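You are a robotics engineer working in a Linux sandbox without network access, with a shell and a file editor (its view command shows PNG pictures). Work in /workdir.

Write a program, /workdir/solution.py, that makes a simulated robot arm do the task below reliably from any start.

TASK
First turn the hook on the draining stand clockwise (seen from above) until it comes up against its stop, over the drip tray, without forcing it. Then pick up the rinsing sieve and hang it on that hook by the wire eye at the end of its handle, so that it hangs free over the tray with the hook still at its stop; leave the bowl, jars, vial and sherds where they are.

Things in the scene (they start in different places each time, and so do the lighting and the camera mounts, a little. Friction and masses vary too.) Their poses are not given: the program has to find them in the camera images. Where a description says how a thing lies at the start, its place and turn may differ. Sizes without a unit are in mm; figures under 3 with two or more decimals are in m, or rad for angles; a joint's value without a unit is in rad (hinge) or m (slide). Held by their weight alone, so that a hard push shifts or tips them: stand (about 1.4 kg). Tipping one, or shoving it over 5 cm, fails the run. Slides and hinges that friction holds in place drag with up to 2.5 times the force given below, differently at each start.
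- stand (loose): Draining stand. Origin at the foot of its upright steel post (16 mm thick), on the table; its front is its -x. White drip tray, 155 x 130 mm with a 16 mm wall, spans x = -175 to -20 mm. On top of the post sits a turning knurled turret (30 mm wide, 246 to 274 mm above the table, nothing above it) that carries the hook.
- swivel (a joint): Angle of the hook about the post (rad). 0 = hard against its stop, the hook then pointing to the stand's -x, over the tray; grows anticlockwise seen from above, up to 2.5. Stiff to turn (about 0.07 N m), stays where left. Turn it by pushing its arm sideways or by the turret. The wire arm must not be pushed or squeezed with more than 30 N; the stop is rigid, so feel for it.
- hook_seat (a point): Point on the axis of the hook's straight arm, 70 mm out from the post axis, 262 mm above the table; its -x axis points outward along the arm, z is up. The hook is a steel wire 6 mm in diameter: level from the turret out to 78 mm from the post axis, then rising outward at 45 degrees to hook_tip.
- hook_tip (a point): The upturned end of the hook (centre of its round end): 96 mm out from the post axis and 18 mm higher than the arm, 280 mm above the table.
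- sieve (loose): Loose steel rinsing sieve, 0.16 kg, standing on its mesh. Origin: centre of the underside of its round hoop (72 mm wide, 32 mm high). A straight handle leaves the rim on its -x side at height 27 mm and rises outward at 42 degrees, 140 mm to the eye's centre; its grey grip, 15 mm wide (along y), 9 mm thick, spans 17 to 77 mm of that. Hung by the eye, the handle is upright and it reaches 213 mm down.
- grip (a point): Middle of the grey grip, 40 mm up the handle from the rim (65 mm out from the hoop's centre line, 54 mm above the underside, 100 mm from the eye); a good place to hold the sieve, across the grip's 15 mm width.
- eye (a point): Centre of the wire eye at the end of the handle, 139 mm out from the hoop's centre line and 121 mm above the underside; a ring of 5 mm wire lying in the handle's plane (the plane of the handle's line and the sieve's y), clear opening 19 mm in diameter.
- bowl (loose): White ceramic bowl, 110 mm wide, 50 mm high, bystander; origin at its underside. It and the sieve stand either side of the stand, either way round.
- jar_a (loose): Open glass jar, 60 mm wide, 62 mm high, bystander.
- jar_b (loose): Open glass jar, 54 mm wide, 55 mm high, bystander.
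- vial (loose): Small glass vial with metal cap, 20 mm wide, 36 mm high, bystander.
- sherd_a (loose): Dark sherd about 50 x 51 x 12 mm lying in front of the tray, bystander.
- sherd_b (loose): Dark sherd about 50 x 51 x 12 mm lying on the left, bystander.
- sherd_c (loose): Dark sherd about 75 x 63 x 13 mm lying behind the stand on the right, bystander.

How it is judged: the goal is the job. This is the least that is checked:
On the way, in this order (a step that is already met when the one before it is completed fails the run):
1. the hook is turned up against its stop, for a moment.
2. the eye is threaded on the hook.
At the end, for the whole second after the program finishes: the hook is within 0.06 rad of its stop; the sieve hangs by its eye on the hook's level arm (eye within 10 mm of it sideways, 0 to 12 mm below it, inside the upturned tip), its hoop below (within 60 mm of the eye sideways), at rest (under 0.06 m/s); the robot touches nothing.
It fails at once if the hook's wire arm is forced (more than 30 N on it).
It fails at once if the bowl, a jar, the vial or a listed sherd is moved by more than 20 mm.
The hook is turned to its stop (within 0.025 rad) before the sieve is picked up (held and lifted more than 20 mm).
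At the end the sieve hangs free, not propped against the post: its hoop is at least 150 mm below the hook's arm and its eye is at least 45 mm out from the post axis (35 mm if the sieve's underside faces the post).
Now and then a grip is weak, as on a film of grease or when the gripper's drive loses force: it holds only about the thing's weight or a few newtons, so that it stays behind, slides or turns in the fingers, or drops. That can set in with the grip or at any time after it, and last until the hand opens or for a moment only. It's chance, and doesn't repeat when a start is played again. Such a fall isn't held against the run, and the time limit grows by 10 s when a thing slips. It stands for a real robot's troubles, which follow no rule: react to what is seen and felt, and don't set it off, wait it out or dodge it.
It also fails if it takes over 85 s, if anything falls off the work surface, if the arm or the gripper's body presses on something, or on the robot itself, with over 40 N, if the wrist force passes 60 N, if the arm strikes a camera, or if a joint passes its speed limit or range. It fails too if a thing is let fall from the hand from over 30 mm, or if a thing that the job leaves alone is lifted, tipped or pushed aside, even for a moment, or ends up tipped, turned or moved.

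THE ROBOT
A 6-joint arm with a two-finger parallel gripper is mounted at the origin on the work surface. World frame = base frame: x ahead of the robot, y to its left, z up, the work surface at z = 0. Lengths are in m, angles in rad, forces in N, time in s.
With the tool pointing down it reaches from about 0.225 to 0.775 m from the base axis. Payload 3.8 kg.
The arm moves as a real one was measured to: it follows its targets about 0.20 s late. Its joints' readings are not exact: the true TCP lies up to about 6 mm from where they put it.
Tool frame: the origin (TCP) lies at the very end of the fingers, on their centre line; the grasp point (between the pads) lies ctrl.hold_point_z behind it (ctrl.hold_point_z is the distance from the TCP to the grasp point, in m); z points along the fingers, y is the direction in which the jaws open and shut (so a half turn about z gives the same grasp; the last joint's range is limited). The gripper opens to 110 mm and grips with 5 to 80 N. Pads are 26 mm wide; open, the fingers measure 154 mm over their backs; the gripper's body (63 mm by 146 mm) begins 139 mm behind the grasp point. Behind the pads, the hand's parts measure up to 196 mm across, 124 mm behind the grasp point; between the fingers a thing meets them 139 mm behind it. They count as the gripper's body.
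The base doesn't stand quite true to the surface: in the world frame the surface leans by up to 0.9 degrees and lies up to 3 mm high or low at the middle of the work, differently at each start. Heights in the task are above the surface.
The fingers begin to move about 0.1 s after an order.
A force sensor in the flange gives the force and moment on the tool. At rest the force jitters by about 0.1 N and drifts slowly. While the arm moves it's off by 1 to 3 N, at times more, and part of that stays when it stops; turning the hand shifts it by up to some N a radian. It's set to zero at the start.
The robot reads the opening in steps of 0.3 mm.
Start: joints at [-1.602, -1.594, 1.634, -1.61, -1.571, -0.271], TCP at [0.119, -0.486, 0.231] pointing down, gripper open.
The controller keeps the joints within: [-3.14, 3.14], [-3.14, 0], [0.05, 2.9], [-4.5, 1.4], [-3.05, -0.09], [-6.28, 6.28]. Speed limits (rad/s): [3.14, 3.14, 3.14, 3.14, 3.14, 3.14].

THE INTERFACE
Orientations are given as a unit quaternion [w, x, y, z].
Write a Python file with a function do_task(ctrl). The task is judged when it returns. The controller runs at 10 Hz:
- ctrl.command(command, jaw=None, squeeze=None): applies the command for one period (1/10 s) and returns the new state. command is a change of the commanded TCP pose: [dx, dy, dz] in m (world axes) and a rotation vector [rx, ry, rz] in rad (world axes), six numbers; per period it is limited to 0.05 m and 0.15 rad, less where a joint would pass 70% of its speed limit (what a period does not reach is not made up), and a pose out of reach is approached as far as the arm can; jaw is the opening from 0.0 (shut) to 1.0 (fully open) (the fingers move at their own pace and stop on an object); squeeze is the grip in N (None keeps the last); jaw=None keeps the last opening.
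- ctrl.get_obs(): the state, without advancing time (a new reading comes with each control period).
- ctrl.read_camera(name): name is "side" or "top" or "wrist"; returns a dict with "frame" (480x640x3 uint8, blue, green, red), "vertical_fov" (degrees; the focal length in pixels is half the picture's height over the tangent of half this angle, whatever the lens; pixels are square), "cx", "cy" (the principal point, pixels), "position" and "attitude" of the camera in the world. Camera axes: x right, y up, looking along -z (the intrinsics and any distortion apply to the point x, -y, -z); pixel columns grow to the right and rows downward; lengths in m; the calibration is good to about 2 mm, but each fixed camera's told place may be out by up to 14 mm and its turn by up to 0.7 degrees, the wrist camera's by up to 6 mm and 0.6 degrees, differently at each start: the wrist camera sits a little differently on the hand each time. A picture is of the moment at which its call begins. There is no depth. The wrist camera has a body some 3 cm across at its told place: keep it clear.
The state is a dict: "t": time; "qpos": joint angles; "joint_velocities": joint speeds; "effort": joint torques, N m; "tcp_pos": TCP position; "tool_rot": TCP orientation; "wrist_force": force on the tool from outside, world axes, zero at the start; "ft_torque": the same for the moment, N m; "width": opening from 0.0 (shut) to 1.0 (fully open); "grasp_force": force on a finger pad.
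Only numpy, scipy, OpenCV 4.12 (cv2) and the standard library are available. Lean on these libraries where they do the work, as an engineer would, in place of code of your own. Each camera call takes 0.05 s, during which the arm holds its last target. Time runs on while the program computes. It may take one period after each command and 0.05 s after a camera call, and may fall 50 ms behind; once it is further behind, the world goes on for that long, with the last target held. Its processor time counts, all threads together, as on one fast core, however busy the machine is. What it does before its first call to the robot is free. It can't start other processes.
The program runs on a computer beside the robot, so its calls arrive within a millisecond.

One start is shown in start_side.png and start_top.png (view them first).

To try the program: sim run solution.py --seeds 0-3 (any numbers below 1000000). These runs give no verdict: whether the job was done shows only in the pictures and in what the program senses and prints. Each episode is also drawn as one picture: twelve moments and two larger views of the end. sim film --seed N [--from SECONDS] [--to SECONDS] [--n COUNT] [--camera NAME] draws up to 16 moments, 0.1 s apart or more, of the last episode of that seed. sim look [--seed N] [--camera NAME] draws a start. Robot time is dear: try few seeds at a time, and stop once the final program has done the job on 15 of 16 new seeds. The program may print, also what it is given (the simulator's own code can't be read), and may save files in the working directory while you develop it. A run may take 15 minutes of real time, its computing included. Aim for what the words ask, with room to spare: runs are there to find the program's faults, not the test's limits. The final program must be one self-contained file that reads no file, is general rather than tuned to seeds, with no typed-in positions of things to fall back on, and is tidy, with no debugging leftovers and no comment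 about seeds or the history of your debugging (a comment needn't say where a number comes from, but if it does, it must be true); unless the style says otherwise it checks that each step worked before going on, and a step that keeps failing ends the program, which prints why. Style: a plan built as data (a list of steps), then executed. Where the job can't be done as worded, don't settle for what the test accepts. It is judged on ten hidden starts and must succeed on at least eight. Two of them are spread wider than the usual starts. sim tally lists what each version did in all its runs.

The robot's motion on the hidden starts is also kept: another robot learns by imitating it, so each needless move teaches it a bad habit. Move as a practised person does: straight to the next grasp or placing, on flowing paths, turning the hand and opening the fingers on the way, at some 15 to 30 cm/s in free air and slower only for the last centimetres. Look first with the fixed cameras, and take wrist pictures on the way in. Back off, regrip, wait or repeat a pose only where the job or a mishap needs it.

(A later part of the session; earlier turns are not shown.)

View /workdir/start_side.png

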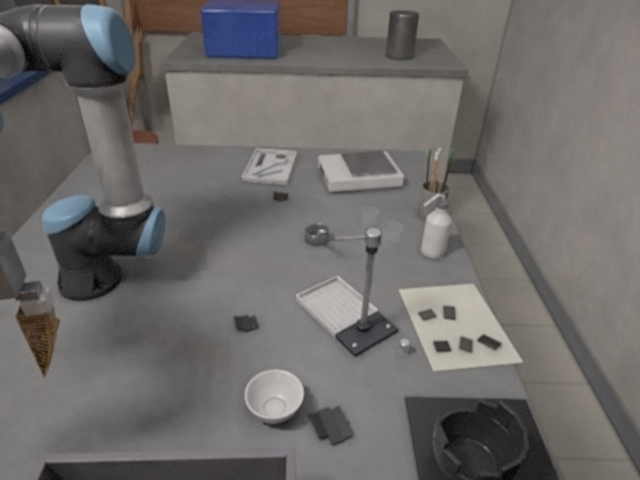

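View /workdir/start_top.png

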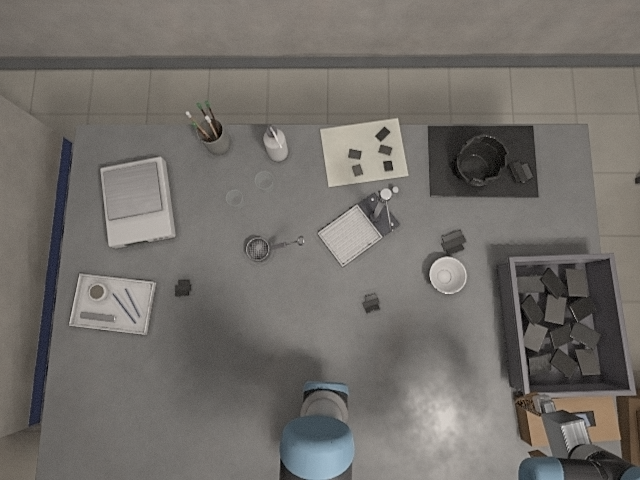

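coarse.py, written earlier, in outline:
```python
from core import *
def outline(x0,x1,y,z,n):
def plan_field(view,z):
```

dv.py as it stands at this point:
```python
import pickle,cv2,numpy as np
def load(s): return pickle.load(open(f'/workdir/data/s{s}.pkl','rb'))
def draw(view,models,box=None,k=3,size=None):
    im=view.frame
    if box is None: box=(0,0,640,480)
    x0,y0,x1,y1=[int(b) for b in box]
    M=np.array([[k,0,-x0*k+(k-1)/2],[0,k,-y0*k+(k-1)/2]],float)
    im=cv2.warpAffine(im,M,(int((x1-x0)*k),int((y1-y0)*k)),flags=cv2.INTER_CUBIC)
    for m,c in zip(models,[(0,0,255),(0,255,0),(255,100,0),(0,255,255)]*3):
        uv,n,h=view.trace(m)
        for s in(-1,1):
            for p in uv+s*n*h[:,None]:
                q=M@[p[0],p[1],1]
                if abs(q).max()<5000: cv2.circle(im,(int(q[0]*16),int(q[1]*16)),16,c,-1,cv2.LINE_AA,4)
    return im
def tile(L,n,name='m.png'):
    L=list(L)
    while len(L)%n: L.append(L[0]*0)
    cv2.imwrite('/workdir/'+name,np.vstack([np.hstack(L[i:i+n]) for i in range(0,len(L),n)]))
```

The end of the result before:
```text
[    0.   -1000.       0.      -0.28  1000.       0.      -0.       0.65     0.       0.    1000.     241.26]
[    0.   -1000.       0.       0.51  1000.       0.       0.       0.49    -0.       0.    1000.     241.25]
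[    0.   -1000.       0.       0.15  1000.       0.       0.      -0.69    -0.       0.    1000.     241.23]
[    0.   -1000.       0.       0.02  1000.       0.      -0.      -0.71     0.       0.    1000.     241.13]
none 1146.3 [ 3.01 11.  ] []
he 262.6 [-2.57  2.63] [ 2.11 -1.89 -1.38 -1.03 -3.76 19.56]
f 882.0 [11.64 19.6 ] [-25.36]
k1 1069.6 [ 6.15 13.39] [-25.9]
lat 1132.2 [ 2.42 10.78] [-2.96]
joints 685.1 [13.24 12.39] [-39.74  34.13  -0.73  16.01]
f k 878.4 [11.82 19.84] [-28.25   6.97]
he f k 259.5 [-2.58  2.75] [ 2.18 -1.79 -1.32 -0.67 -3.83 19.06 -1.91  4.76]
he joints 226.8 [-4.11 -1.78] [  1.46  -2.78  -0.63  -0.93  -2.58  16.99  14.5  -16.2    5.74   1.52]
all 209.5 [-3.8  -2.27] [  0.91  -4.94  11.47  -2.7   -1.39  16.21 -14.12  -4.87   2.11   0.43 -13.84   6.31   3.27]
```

```bash
cd /workdir; cat > sv.py <<'E'
from coarse import *
from dv import *
import time
def plan(view,img,z):
    xs,ys=(np.arange(a,b,CELL) for a,b in AREA.T)
    return sample(img,view.project(np.stack(np.broadcast_arrays(xs[None,:],ys[:,None],z),-1))[0])
L=[]
for s in (1,2,3,4,10,11,16,20,6,19):
    d=load(s); top=View(d['top'],5)
    g=cv2.cvtColor(top.frame,cv2.COLOR_BGR2GRAY).astype(np.float32)
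    e=np.sqrt(np.maximum(cv2.cornerMinEigenVal(g,5,3),0))
    e=cv2.medianBlur(np.clip(e*25,0,255).astype(np.uint8),11)
    L+=[top.frame[130:380,80:560],cv2.cvtColor(e,cv2.COLOR_GRAY2BGR)[130:380,80:560]]
tile(L,4)
E
python3 sv.py
```

View /workdir/m.png

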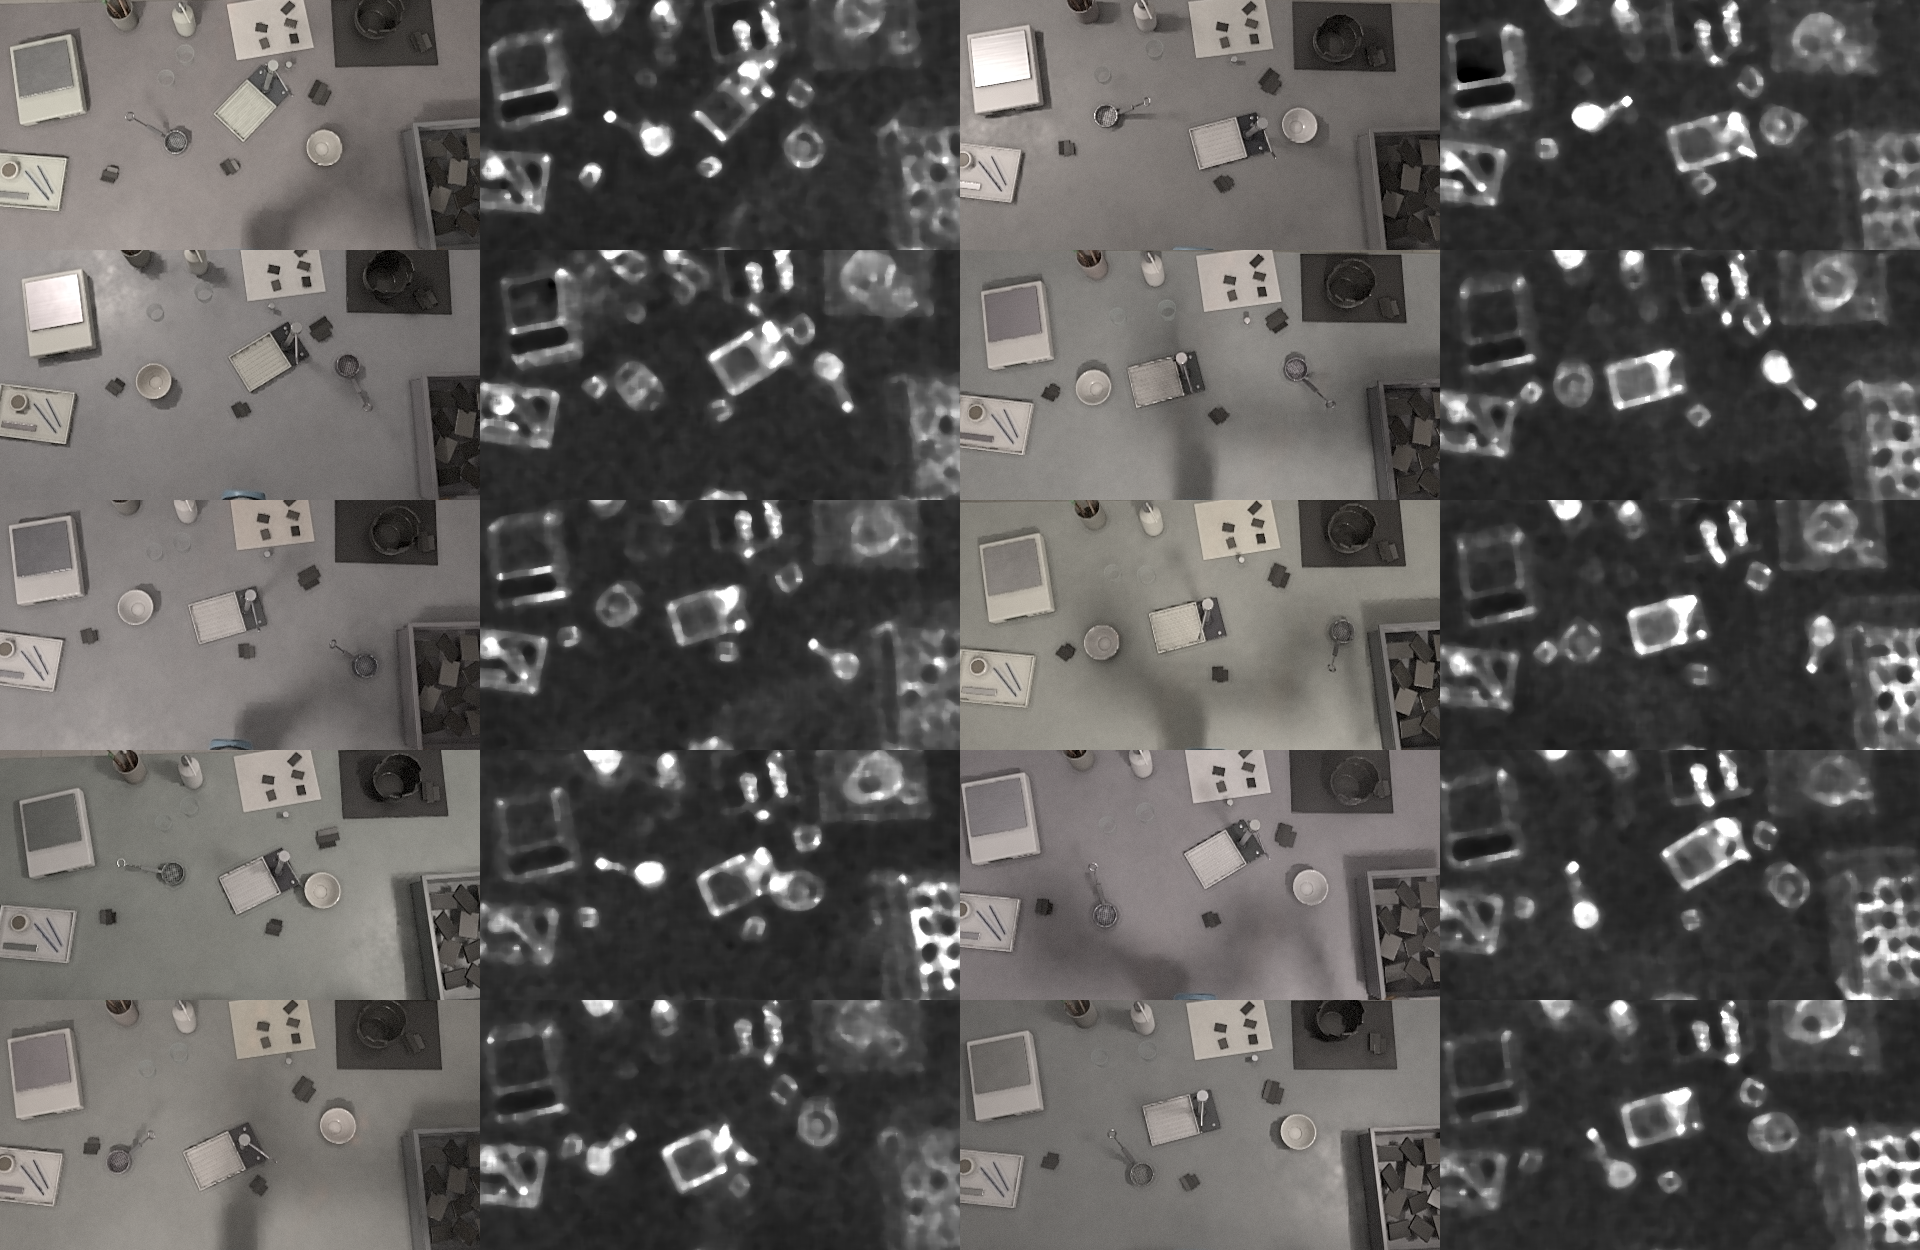

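```bash
cd /workdir; cat > p1.py <<'E'
"""Turn the draining stand's hook to its stop, then hang the rinsing sieve on it.

The fixed cameras give rough poses. On each way in, edge models of the stand and the sieve are
fitted to wrist pictures and the path bends to the result. The job itself is the list PLAN.
Units: m, rad, N, s.
"""
from collections import deque, namedtuple
from itertools import product

import cv2
import numpy as np
from scipy.spatial.transform import Rotation

cv2.setNumThreads(1)
X, Y, Z = np.eye(3)
inv, norm = np.linalg.inv, np.linalg.norm


class Mishap(Exception):
    """A step did not work."""


# ---------------------------------------------------------------- poses (4x4 matrices)

def pose(position=(0, 0, 0), rotvec=(0, 0, 0)):
    T = np.eye(4)
    T[:3, :3] = cv2.Rodrigues(np.array(rotvec, float))[0]
    T[:3, 3] = position
    return T


def pose_from_quat(position, wxyz):
    return pose(position, Rotation.from_quat(wxyz, scalar_first=True).as_rotvec())


def nudge(p, pivot):
    """A shift p[:3] and a turn p[3:6] about the point pivot."""
    return pose(pivot + p[:3], p[3:6]) @ pose(-pivot)


def apply(T, points):
    return np.asarray(points) @ T[:3, :3].T + T[:3, 3]


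def turn_between(A, B):
    """Rotation vector, in world axes, that takes A's attitude to B's."""
    return Rotation.from_matrix(B[:3, :3] @ A[:3, :3].T).as_rotvec()


def yaw_of(T):
    return np.arctan2(T[1, 0], T[0, 0])


def wrap(angle):
    return (angle + np.pi) % (2 * np.pi) - np.pi


def steps(half_range, step):
    return step * np.arange(-round(half_range / step), round(half_range / step) + 1)


def flat_shifts(half_range, step):
    return np.array(list(product(steps(half_range, step), steps(half_range, step), [0.0])))


# ---------------------------------------------------------------- edge models
# A model is an array of samples: point (3), tangent (3), wire radius (0 for a plain edge),
# and 1 if the wire is known to be lighter than what lies beside it.

def line(a, b, count, radius=0.0, light=0):
    a, b = np.array(a, float), np.array(b, float)
    points = a + np.outer((np.arange(count) + 0.5) / count, b - a)
    return np.column_stack([points, np.tile([*(b - a) / norm(b - a), radius, light], (count, 1))])


def polyline(corners, count, radius=0.0, light=0):
    return np.vstack([line(a, b, count, radius, light) for a, b in zip(corners, corners[1:])])


def circle(centre, size, count, radius=0.0, u=X, v=Y):
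    a = 2 * np.pi * (np.arange(count)[:, None] + 0.5) / count
    points = np.array(centre) + size * (np.cos(a) * u + np.sin(a) * v)
    return np.column_stack([points, np.cos(a) * v - np.sin(a) * u, np.tile([radius, 0], (count, 1))])


def moved(T, model):
    return np.column_stack([apply(T, model[:, :3]), model[:, 3:6] @ T[:3, :3].T, model[:, 6:]])


# The stand, in its own frame, with the hook at its stop.
ARM_HEIGHT, ELBOW_OUT, TIP_OUT, TIP_RISE, WIRE = 0.262, 0.078, 0.096, 0.018, 0.003
SWIVELS = np.arange(-0.1, 2.6, 0.02)
TRAY = polyline([(-0.1735, -0.0635, 0.016), (-0.0215, -0.0635, 0.016), (-0.0215, 0.0635, 0.016),
                 (-0.1735, 0.0635, 0.016), (-0.1735, -0.0635, 0.016)], 14, 0.0015, light=1)
PLATE = polyline([(-0.02, -0.065, 0.012), (0.05, -0.065, 0.012), (0.05, 0.065, 0.012), (-0.02, 0.065, 0.012)], 8)
POST = line((0, 0, 0.03), (0, 0, 0.22), 16, 0.008)
TURRET = circle((0, 0, 0.274), 0.0145, 24)
HOOK = np.vstack([line((-0.024, 0, ARM_HEIGHT), (-ELBOW_OUT, 0, ARM_HEIGHT), 16, WIRE),
                  line((-ELBOW_OUT, 0, ARM_HEIGHT), (-TIP_OUT, 0, ARM_HEIGHT + TIP_RISE), 8, WIRE)])
BASE = np.vstack([TRAY, PLATE])

# The sieve, in its own frame.
SLOPE = np.radians(42)
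ALONG = np.array([-np.cos(SLOPE), 0, np.sin(SLOPE)])        # up the handle
EYE = np.array([-0.139, 0, 0.121])
GRIP = EYE - 0.100 * ALONG
RIM = circle((0, 0, 0.032), 0.035, 28, 0.001)
SLEEVE = np.vstack([line(EYE - 0.118 * ALONG + y * Y, EYE - 0.065 * ALONG + y * Y, 8) for y in (-0.0072, 0.0072)])
ROD = line(EYE - 0.058 * ALONG, EYE - 0.017 * ALONG, 10, 0.0025)
RING = circle(EYE, 0.0118, 20, 0.0025, ALONG, Y)
SIEVE_PARTS = [RIM, SLEEVE, ROD, RING]
SIEVE = np.vstack(SIEVE_PARTS)

# The open hand as the wrist camera sees it, in the tool frame (measured from wrist pictures).
FINGER_EDGES = np.vstack([line(np.multiply(a, (1, side, 1)), np.multiply(b, (1, side, 1)), count)
                          for side in (-1, 1) for a, b, count in [
                              ((-0.0077, 0.05446, -0.00617), (0.0077, 0.05446, -0.00617), 8),
                              ((0.01283, 0.05446, -0.012), (0.01131, 0.05373, -0.105), 24),
                              ((-0.01044, 0.06292, -0.010), (-0.01284, 0.07936, -0.060), 14)]])
BODY_EDGE = line((-0.02863, -0.025, -0.16938), (-0.02863, 0.010, -0.16938), 24)
FULL_OPENING = 0.110


# ---------------------------------------------------------------- pictures

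GREY, BROWN = (0.114, 0.587, 0.299), (-1, 0, 1)     # mixes of blue, green and red


def sample(image, uv):
    """Bilinear values of an image at pixel positions (..., n, 2); zero outside it."""
    flat = uv.reshape(-1, *uv.shape[-2:]).astype(np.float32)
    return cv2.remap(image, flat, None, cv2.INTER_LINEAR).reshape(uv.shape[:-1] + image.shape[2:])


def gradient_of(image):
    return cv2.merge([cv2.Scharr(image, -1, 1, 0, scale=1 / 32), cv2.Scharr(image, -1, 0, 1, scale=1 / 32)])


def direction_field(gradient, noise, blur):
    """Edge direction as a doubled angle, so that light-on-dark and dark-on-light count alike."""
    gx, gy = cv2.split(gradient)
    energy = gx * gx + gy * gy + noise ** 2
    return cv2.GaussianBlur(cv2.merge([(gx * gx - gy * gy) / energy, 2 * gx * gy / energy]), (0, 0), blur)


class View:
    """One picture with its camera's pose (x right, y down, z ahead)."""

    def __init__(self, shot, noise=3.0, mix=GREY):
        self.frame, self.noise = shot["frame"], noise
        self.focal = self.frame.shape[0] / 2 / np.tan(np.radians(shot["vertical_fov"]) / 2)
        self.centre = np.array([shot["cx"], shot["cy"]])
        self.camera = pose_from_quat(shot["position"], shot["attitude"]) @ pose(rotvec=np.pi * X)
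        self.image = cv2.transform(self.frame.astype(np.float32), np.array([mix], np.float32))
        self.gradient = gradient_of(cv2.GaussianBlur(self.image, (0, 0), 0.6))
        self.clear = np.ones(self.image.shape, np.uint8)
        self.fields = {}

    def project(self, points):
        local = (points - self.camera[:3, 3]) @ self.camera[:3, :3]
        depth = np.maximum(local[..., 2], 0.01)
        return self.centre + self.focal * local[..., :2] / depth[..., None], depth

    def trace(self, model):
        """Pixel position, unit normal and half width in pixels of each sample."""
        uv, depth = self.project(model[..., :3])
        along = self.project(model[..., :3] + 1e-4 * model[..., 3:6])[0] - uv
        along /= norm(along, axis=-1, keepdims=True) + 1e-12
        return uv, along[..., ::-1] * (-1, 1), self.focal * model[..., 6] / depth

    def hide(self, solids):
        """Ignore what lies behind these convex solids, each given by its corners."""
        for corners in solids:
            hull = cv2.convexHull(self.project(corners)[0].astype(np.int32))
            cv2.fillConvexPoly(self.clear, hull, 0)
            cv2.polylines(self.clear, [hull], True, 0, 5)
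        self.gradient[self.clear == 0] = 0
        self.fields = {}

    def visible(self, model):
        return sample(self.clear, self.project(model[:, :3])[0]) > 0

    def support(self, models, shifts=np.zeros((1, 3)), blur=0.7):
        """How well the picture's edges follow each sample (-1 to 1), as [model, shift, sample]."""
        if blur not in self.fields:
            self.fields[blur] = direction_field(self.gradient, self.noise, blur)
        models = np.asarray(models)
        _, normal, half = self.trace(models)
        uv = self.project(models[:, None, :, :3] + shifts[:, None])[0]
        side = (normal * half[..., None])[:, None]
        field = (sample(self.fields[blur], uv + side) + sample(self.fields[blur], uv - side)) / 2
        nx, ny = normal[:, None, :, 0], normal[:, None, :, 1]
        return field[..., 0] * (nx * nx - ny * ny) + field[..., 1] * (2 * nx * ny)

    def best_shift(self, model, shifts, blur):
        return shifts[self.support([model], shifts, blur)[0].mean(1).argmax()]

    def find_edges(self, model, reach):
        """For each sample, the best edge (or pair of edges) across it: pixel, normal, weight."""
        uv, normal, half = self.trace(model)
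        offsets = steps(reach + 0.5, 0.5)
        strength = 0
        for side in (-1, 1):
            g = sample(self.gradient, uv[:, None] + normal[:, None] * (offsets + side * half[:, None])[..., None])
            across = g[..., 0] * normal[:, :1] + g[..., 1] * normal[:, 1:]
            across = np.where(model[:, 7:] > 0, np.maximum(-side * across, 0), np.abs(across))
            strength = strength + np.sqrt(across) * (across / (norm(g, axis=-1) + 1e-6)) ** 2 / 2
        before, middle, after = strength[:, :-2], strength[:, 1:-1], strength[:, 2:]
        peaks = np.where((middle >= before) & (middle > after), middle, 0)
        best = np.argmax(peaks * np.exp(-(offsets[1:-1] / reach) ** 2), axis=1)
        a, b, c, peak = (v[np.arange(len(uv)), best] for v in (before, middle, after, peaks))
        offset = offsets[best + 1] + 0.25 * np.clip((a - c) / np.minimum(a - 2 * b + c, -1e-6), -1, 1)
        return uv + normal * offset[:, None], normal, peak ** 4 / (peak ** 4 + self.noise ** 2)


def fit(models, views, start, spread, reaches):
    """Robustly fit parameters p, with prior N(0, spread), so that models(p)[i] lies on the edges of
    views[i]. Returns p and how well each sample was matched (0 to 1)."""
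    p, prior = np.array(start, float), np.array(spread, float) ** -2
    for reach in reaches:
        found = [view.find_edges(model, reach) for view, model in zip(views, models(p))]
        weight = np.concatenate([f[2] for f in found])

        def errors(q):
            return np.concatenate([((view.project(model[:, :3])[0] - uv) * normal).sum(1)
                                   for view, model, (uv, normal, _) in zip(views, models(q), found)])

        error = errors(p)
        jacobian = np.column_stack([(errors(p + d) - error) / 1e-5 for d in 1e-5 * np.eye(len(p))])
        step = np.zeros(len(p))
        for scale in reach * np.array([1, 0.6, 0.4, 0.4]):
            weighted = jacobian.T * (weight / (1 + ((error + jacobian @ step) / scale) ** 2) ** 2)
            step = -np.linalg.solve(weighted @ jacobian + np.diag(prior), weighted @ error + prior * p)
        p = p + step
    return p, weight * (np.abs(error + jacobian @ step) < 1.2)


def calibrate_wrist(shot, tool):
    """The wrist camera's true pose in the tool frame, from the outline of the open hand."""
    views = [View(shot, 1.5, BROWN), View(shot)]
    told = views[0].camera = views[1].camera = inv(tool) @ views[0].camera

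    def models(p):
        return [moved(nudge(p, told[:3, 3]), edges) for edges in (FINGER_EDGES, BODY_EDGE)]

    spread = [0.003] * 3 + [0.005] * 3
    p, _ = fit(models, views[:1], np.zeros(6), spread, [16, 8, 4])
    p, matched = fit(models, views, p, spread, [30, 8, 3, 3])
    if matched.mean() < 0.4:
        raise Mishap("the wrist camera does not show the fingers where they should be")
    return inv(nudge(p, told[:3, 3])) @ told


# ---------------------------------------------------------------- searching the table from above

SEARCH_X, SEARCH_Y = (0.12, 0.86), (-0.64, 0.64)     # the part of the table within the arm's reach


def table_grid(cell, height):
    x, y = np.arange(*SEARCH_X, cell), np.arange(*SEARCH_Y, cell)
    return np.stack(np.broadcast_arrays(x[None, :], y[:, None], height), axis=-1)


def peaks_of(score, spacing, count):
    """Indices of the highest local maxima of a map."""
    found = np.argwhere(score == cv2.dilate(score, np.ones((spacing, spacing))))
    return [tuple(i) for i in found[np.argsort(-score[tuple(found.T)])[:count]]]


class Stand:
    """Estimate of the stand's pose and the hook's angle."""

    SPREAD = [0.02, 0.02, 0.004, 0.008, 0.008, 0.1, 10.0]    # shift, turn, swivel

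    def __init__(self, anchor):
        self.anchor, self.p = anchor, np.zeros(7)
        self.votes = np.zeros(len(SWIVELS))

    @property
    def swivel(self):
        return self.p[6]

    def frame(self, p=None):
        return self.anchor @ nudge(self.p if p is None else p, ARM_HEIGHT * Z)

    def hook_frame(self, swivel):
        """On the post's axis at the arm's height, with x pointing out along the arm."""
        return self.frame() @ pose(ARM_HEIGHT * Z, (np.pi + swivel) * Z)

    def model(self, p):
        return moved(self.frame(p), np.vstack([BASE, POST, TURRET, moved(pose(rotvec=p[6] * Z), HOOK)]))

    def vote_swivel(self, view, shift=np.zeros(3)):
        """Add a picture's evidence on the hook's angle and take the best angle so far."""
        frame = self.frame()
        hooks = [moved(frame @ pose(rotvec=angle * Z), HOOK) for angle in SWIVELS]
        self.votes += view.support(hooks, shift[None])[:, 0].mean(1)
        self.p[6] = SWIVELS[self.votes.argmax()]

    def track(self, view, search=0.0):
        """Fit the estimate to a wrist picture. Returns whether the stand and its hook were seen."""
        start = self.p.copy()
        if search:
            shift = view.best_shift(self.model(start)[::2], flat_shifts(search, search / 8), 1.5)
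            start[:3] += shift @ self.anchor[:3, :3]
        p, matched = fit(lambda q: [self.model(q)], [view], start, self.SPREAD, [5, 3, 2, 2])
        if matched.sum() < 30:
            return False
        self.p = p
        return matched[-len(HOOK):].sum() > 5


def find_stand(top, side):
    """Match the outline of the tray and its foot plate at all places and turns, then find the hook."""
    cell, half, middle = 0.007, 19, np.array([-0.06, 0, 0])
    grid = table_grid(cell, 0.014)
    plan = sample(cv2.GaussianBlur(top.image, (0, 0), 1.0), top.project(grid)[0])
    field = direction_field(gradient_of(plan), 6.0, 0.7)
    yaws = np.radians(np.arange(0, 360, 7.5))
    scores = []
    for yaw in yaws:
        model = moved(pose(rotvec=yaw * Z) @ pose(-middle), BASE)
        column, row = (np.round(model[:, :2] / cell).astype(int) + half).T
        doubled = 2 * np.arctan2(model[:, 4], model[:, 3])
        template = np.zeros((2 * half + 1, 2 * half + 1, 2), np.float32)
        template[row, column] = -np.column_stack([np.cos(doubled), np.sin(doubled)])
        scores.append(cv2.matchTemplate(field, template, cv2.TM_CCORR))
    scores = np.array(scores)

    candidates = []
    for (row, column), flip in product(peaks_of(scores.max(0), 15, 3), (0, np.pi)):
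        yaw = yaws[scores[:, row, column].argmax()] + flip
        rough = pose(grid[row + half, column + half] * (1, 1, 0), yaw * Z) @ pose(-middle)

        def placed(p):
            return rough @ pose((p[0], p[1], 0), p[2] * Z)

        p, _ = fit(lambda q: [moved(placed(q), np.vstack([BASE, TURRET]))], [top], np.zeros(3), [0.02, 0.02, 0.2], [4, 2, 2])
        floor, plate = (np.median(sample(top.image, top.project(apply(placed(p), flat_shifts(0.024, 0.008) + (x, 0, 0.01)))[0]))
                        for x in (-0.14, 0.02))
        score = top.support([moved(placed(p), BASE)]).mean() + 0.2 * np.tanh((floor - plate) / 30)
        candidates.append((score, placed(p)))
    score, anchor = max(candidates, key=lambda c: c[0])
    if score < 0.4:
        raise Mishap("the stand is not in the top picture")
    stand = Stand(anchor)
    shifts = np.array(list(product(steps(0.03, 0.003), [0], steps(0.03, 0.003))))
    stand.vote_swivel(top, top.best_shift(moved(anchor, TURRET), flat_shifts(0.008, 0.001), 0.7))
    stand.vote_swivel(side, side.best_shift(moved(anchor, np.vstack([BASE, POST, TURRET])), shifts, 0.7))
    stand.dbg = sorted([round(c[0], 2) for c in candidates])[::-1][:2]
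    return stand


def sieve_score(support):
    """Geometric mean over the sieve's parts, so that all of them have to be there."""
    parts = np.split(support, np.cumsum([len(part) for part in SIEVE_PARTS[:-1]]), axis=-1)
    return np.prod([np.maximum(part.mean(-1), 0.02) for part in parts], axis=0) ** (1 / len(parts))


def best_sieve(view, poses, shifts, blur):
    score = sieve_score(view.support([moved(T, SIEVE) for T in poses], shifts, blur))
    i, j = np.unravel_index(score.argmax(), score.shape)
    return score[i, j], pose(shifts[j]) @ poses[i]


def find_sieve(top, side):
    """Try the sieve's outline, at all turns, on the spots that look most like its mesh."""
    grid = table_grid(0.004, 0.016)
    texture = np.log(np.sqrt(np.maximum(cv2.cornerMinEigenVal(top.image, 3, 3), 0)) + 1)
    texture = sample(texture, top.project(grid)[0])
    blob = cv2.GaussianBlur(texture, (0, 0), 4.5) - cv2.GaussianBlur(texture, (0, 0), 12)
    candidates = []
    for index in peaks_of(blob, 13, 12):
        spot = grid[index] * (1, 1, 0)
        spot += top.best_shift(moved(pose(spot), RIM), flat_shifts(0.012, 0.003), 0.7) / 2
        _, rough = best_sieve(top, [pose(spot, yaw * Z) for yaw in np.radians(np.arange(0, 360, 4))], flat_shifts(0.007, 0.007), 1.0)
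        score, found = best_sieve(top, [rough @ pose(rotvec=a * Z) for a in steps(0.06, 0.02)], flat_shifts(0.006, 0.002), 0.7)
        second, _ = best_sieve(side, [found], flat_shifts(0.036, 0.003), 0.7)
        candidates.append((score + second / 2 + blob[index] / 4, found, score, second, blob[index]))
    return sorted(candidates, key=lambda c: -c[0])
E
cat > t1.py <<'E'
from p1 import *
from dv import *
import time,sys
np.set_printoptions(precision=2,suppress=True,linewidth=170)
L=[]
for s in range(24):
    d=load(s); t0=time.process_time(); top=View(d['top'],4); side=View(d['side'],2)
    calibrate_wrist(d['wrist'],pose_from_quat(d['obs']['tcp_pos'],d['obs']['tool_rot'])); t1=time.process_time()
    st=find_stand(top,side); t2=time.process_time()
    c=find_sieve(top,side); t3=time.process_time()
    v=st.votes.copy(); v[abs(SWIVELS-st.swivel)<.15]=0
    print(s,np.array(st.dbg),np.array([st.swivel,st.votes.max(),v.max()]),np.array(c[0][:1]+c[0][2:]),np.array(c[1][:1]+c[1][2:]),np.diff([t0,t1,t2,t3]))
    L.append(draw(top,[st.model(st.p)[-24:],moved(c[0][1],SIEVE)],(140,160,500,340),1.7))
tile(L,3)
E
OMP_NUM_THREADS=1 python3 t1.py
```

View /workdir/m.png

```text
0 [0.86 0.61] [1.96 1.14 0.69] [1.02 0.51 0.59 0.85] [0.58 0.38 0.16 0.48] [0.05 0.19 0.25]
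1 [0.87 0.39] [1.28 1.06 0.57] [0.88 0.45 0.51 0.74] [0.53 0.17 0.46 0.53] [0.04 0.18 0.21]
2 [0.82 0.64] [1.64 1.34 0.7 ] [0.63 0.2  0.62 0.45] [0.6  0.27 0.18 0.93] [0.03 0.16 0.24]
3 [0.81 0.6 ] [1.04 1.57 0.6 ] [0.69 0.25 0.58 0.61] [0.52 0.29 0.24 0.45] [0.04 0.2  0.28]
4 [0.69 0.34] [1.6  1.31 0.96] [0.83 0.45 0.39 0.78] [0.55 0.31 0.03 0.91] [0.04 0.2  0.26]
5 [0.85 0.65] [0.98 0.92 0.77] [0.86 0.38 0.64 0.66] [0.63 0.3  0.41 0.5 ] [0.04 0.22 0.25]
6 [0.73 0.43] [2.08 0.99 0.33] [0.6  0.32 0.24 0.6 ] [0.46 0.27 0.02 0.73] [0.03 0.18 0.25]
7 [0.75 0.57] [1.24 1.44 0.72] [0.99 0.58 0.39 0.84] [0.54 0.27 0.28 0.49] [0.03 0.15 0.21]
8 [0.75 0.58] [1.64 0.7  0.65] [0.8  0.49 0.27 0.68] [0.53 0.34 0.02 0.72] [0.04 0.18 0.25]
9 [0.88 0.44] [1.82 1.24 0.49] [0.94 0.5  0.51 0.75] [0.54 0.19 0.42 0.54] [0.04 0.24 0.28]
10 [0.86 0.6 ] [1.5  1.16 0.53] [0.81 0.38 0.63 0.45] [0.6  0.3  0.33 0.56] [0.04 0.2  0.25]
11 [0.83 0.62] [1.06 1.18 0.72] [0.73 0.43 0.31 0.57] [0.55 0.31 0.07 0.85] [0.04 0.19 0.23]
12 [0.81 0.61] [1.34 1.28 1.01] [0.52 0.4  0.02 0.44] [0.5  0.24 0.16 0.72] [0.03 0.18 0.26]
13 [0.7  0.52] [1.02 1.21 0.85] [0.88 0.4  0.67 0.59] [0.58 0.33 0.25 0.51] [0.03 0.15 0.19]
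14 [0.74 0.32] [1.66 0.76 0.37] [0.96 0.59 0.39 0.73] [0.48 0.17 0.38 0.48] [0.02 0.15 0.2 ]
15 [0.72 0.61] [1.6  1.   0.86] [0.94 0.54 0.36 0.88] [0.49 0.28 0.19 0.46] [0.04 0.19 0.28]
16 [0.74 0.58] [1.56 1.03 0.54] [0.5  0.22 0.32 0.5 ] [0.49 0.19 0.16 0.87] [0.05 0.21 0.26]
17 [0.84 0.58] [1.16 1.59 0.95] [1.01 0.5  0.61 0.81] [1.   0.5  0.6  0.82] [0.03 0.2  0.27]
18 [0.77 0.42] [2.08 1.16 0.66] [0.66 0.28 0.45 0.62] [0.61 0.23 0.43 0.68] [0.03 0.18 0.19]
19 [0.79 0.62] [1.28 1.22 0.99] [0.7  0.42 0.3  0.52] [0.5  0.25 0.24 0.51] [0.03 0.21 0.26]
20 [0.77 0.6 ] [1.36 0.98 0.48] [0.65 0.35 0.23 0.72] [0.53 0.31 0.18 0.52] [0.04 0.19 0.25]
21 [0.7  0.43] [1.62 1.02 0.93] [0.89 0.54 0.32 0.78] [0.51 0.17 0.39 0.58] [0.04 0.2  0.28]
22 [0.76 0.33] [1.46 1.27 0.95] [0.83 0.39 0.43 0.87] [0.59 0.29 0.31 0.57] [0.03 0.2  0.27]
23 [0.77 0.62] [1.68 1.15 0.67] [0.72 0.37 0.27 0.88] [0.52 0.31 0.17 0.51] [0.03 0.19 0.24]
```

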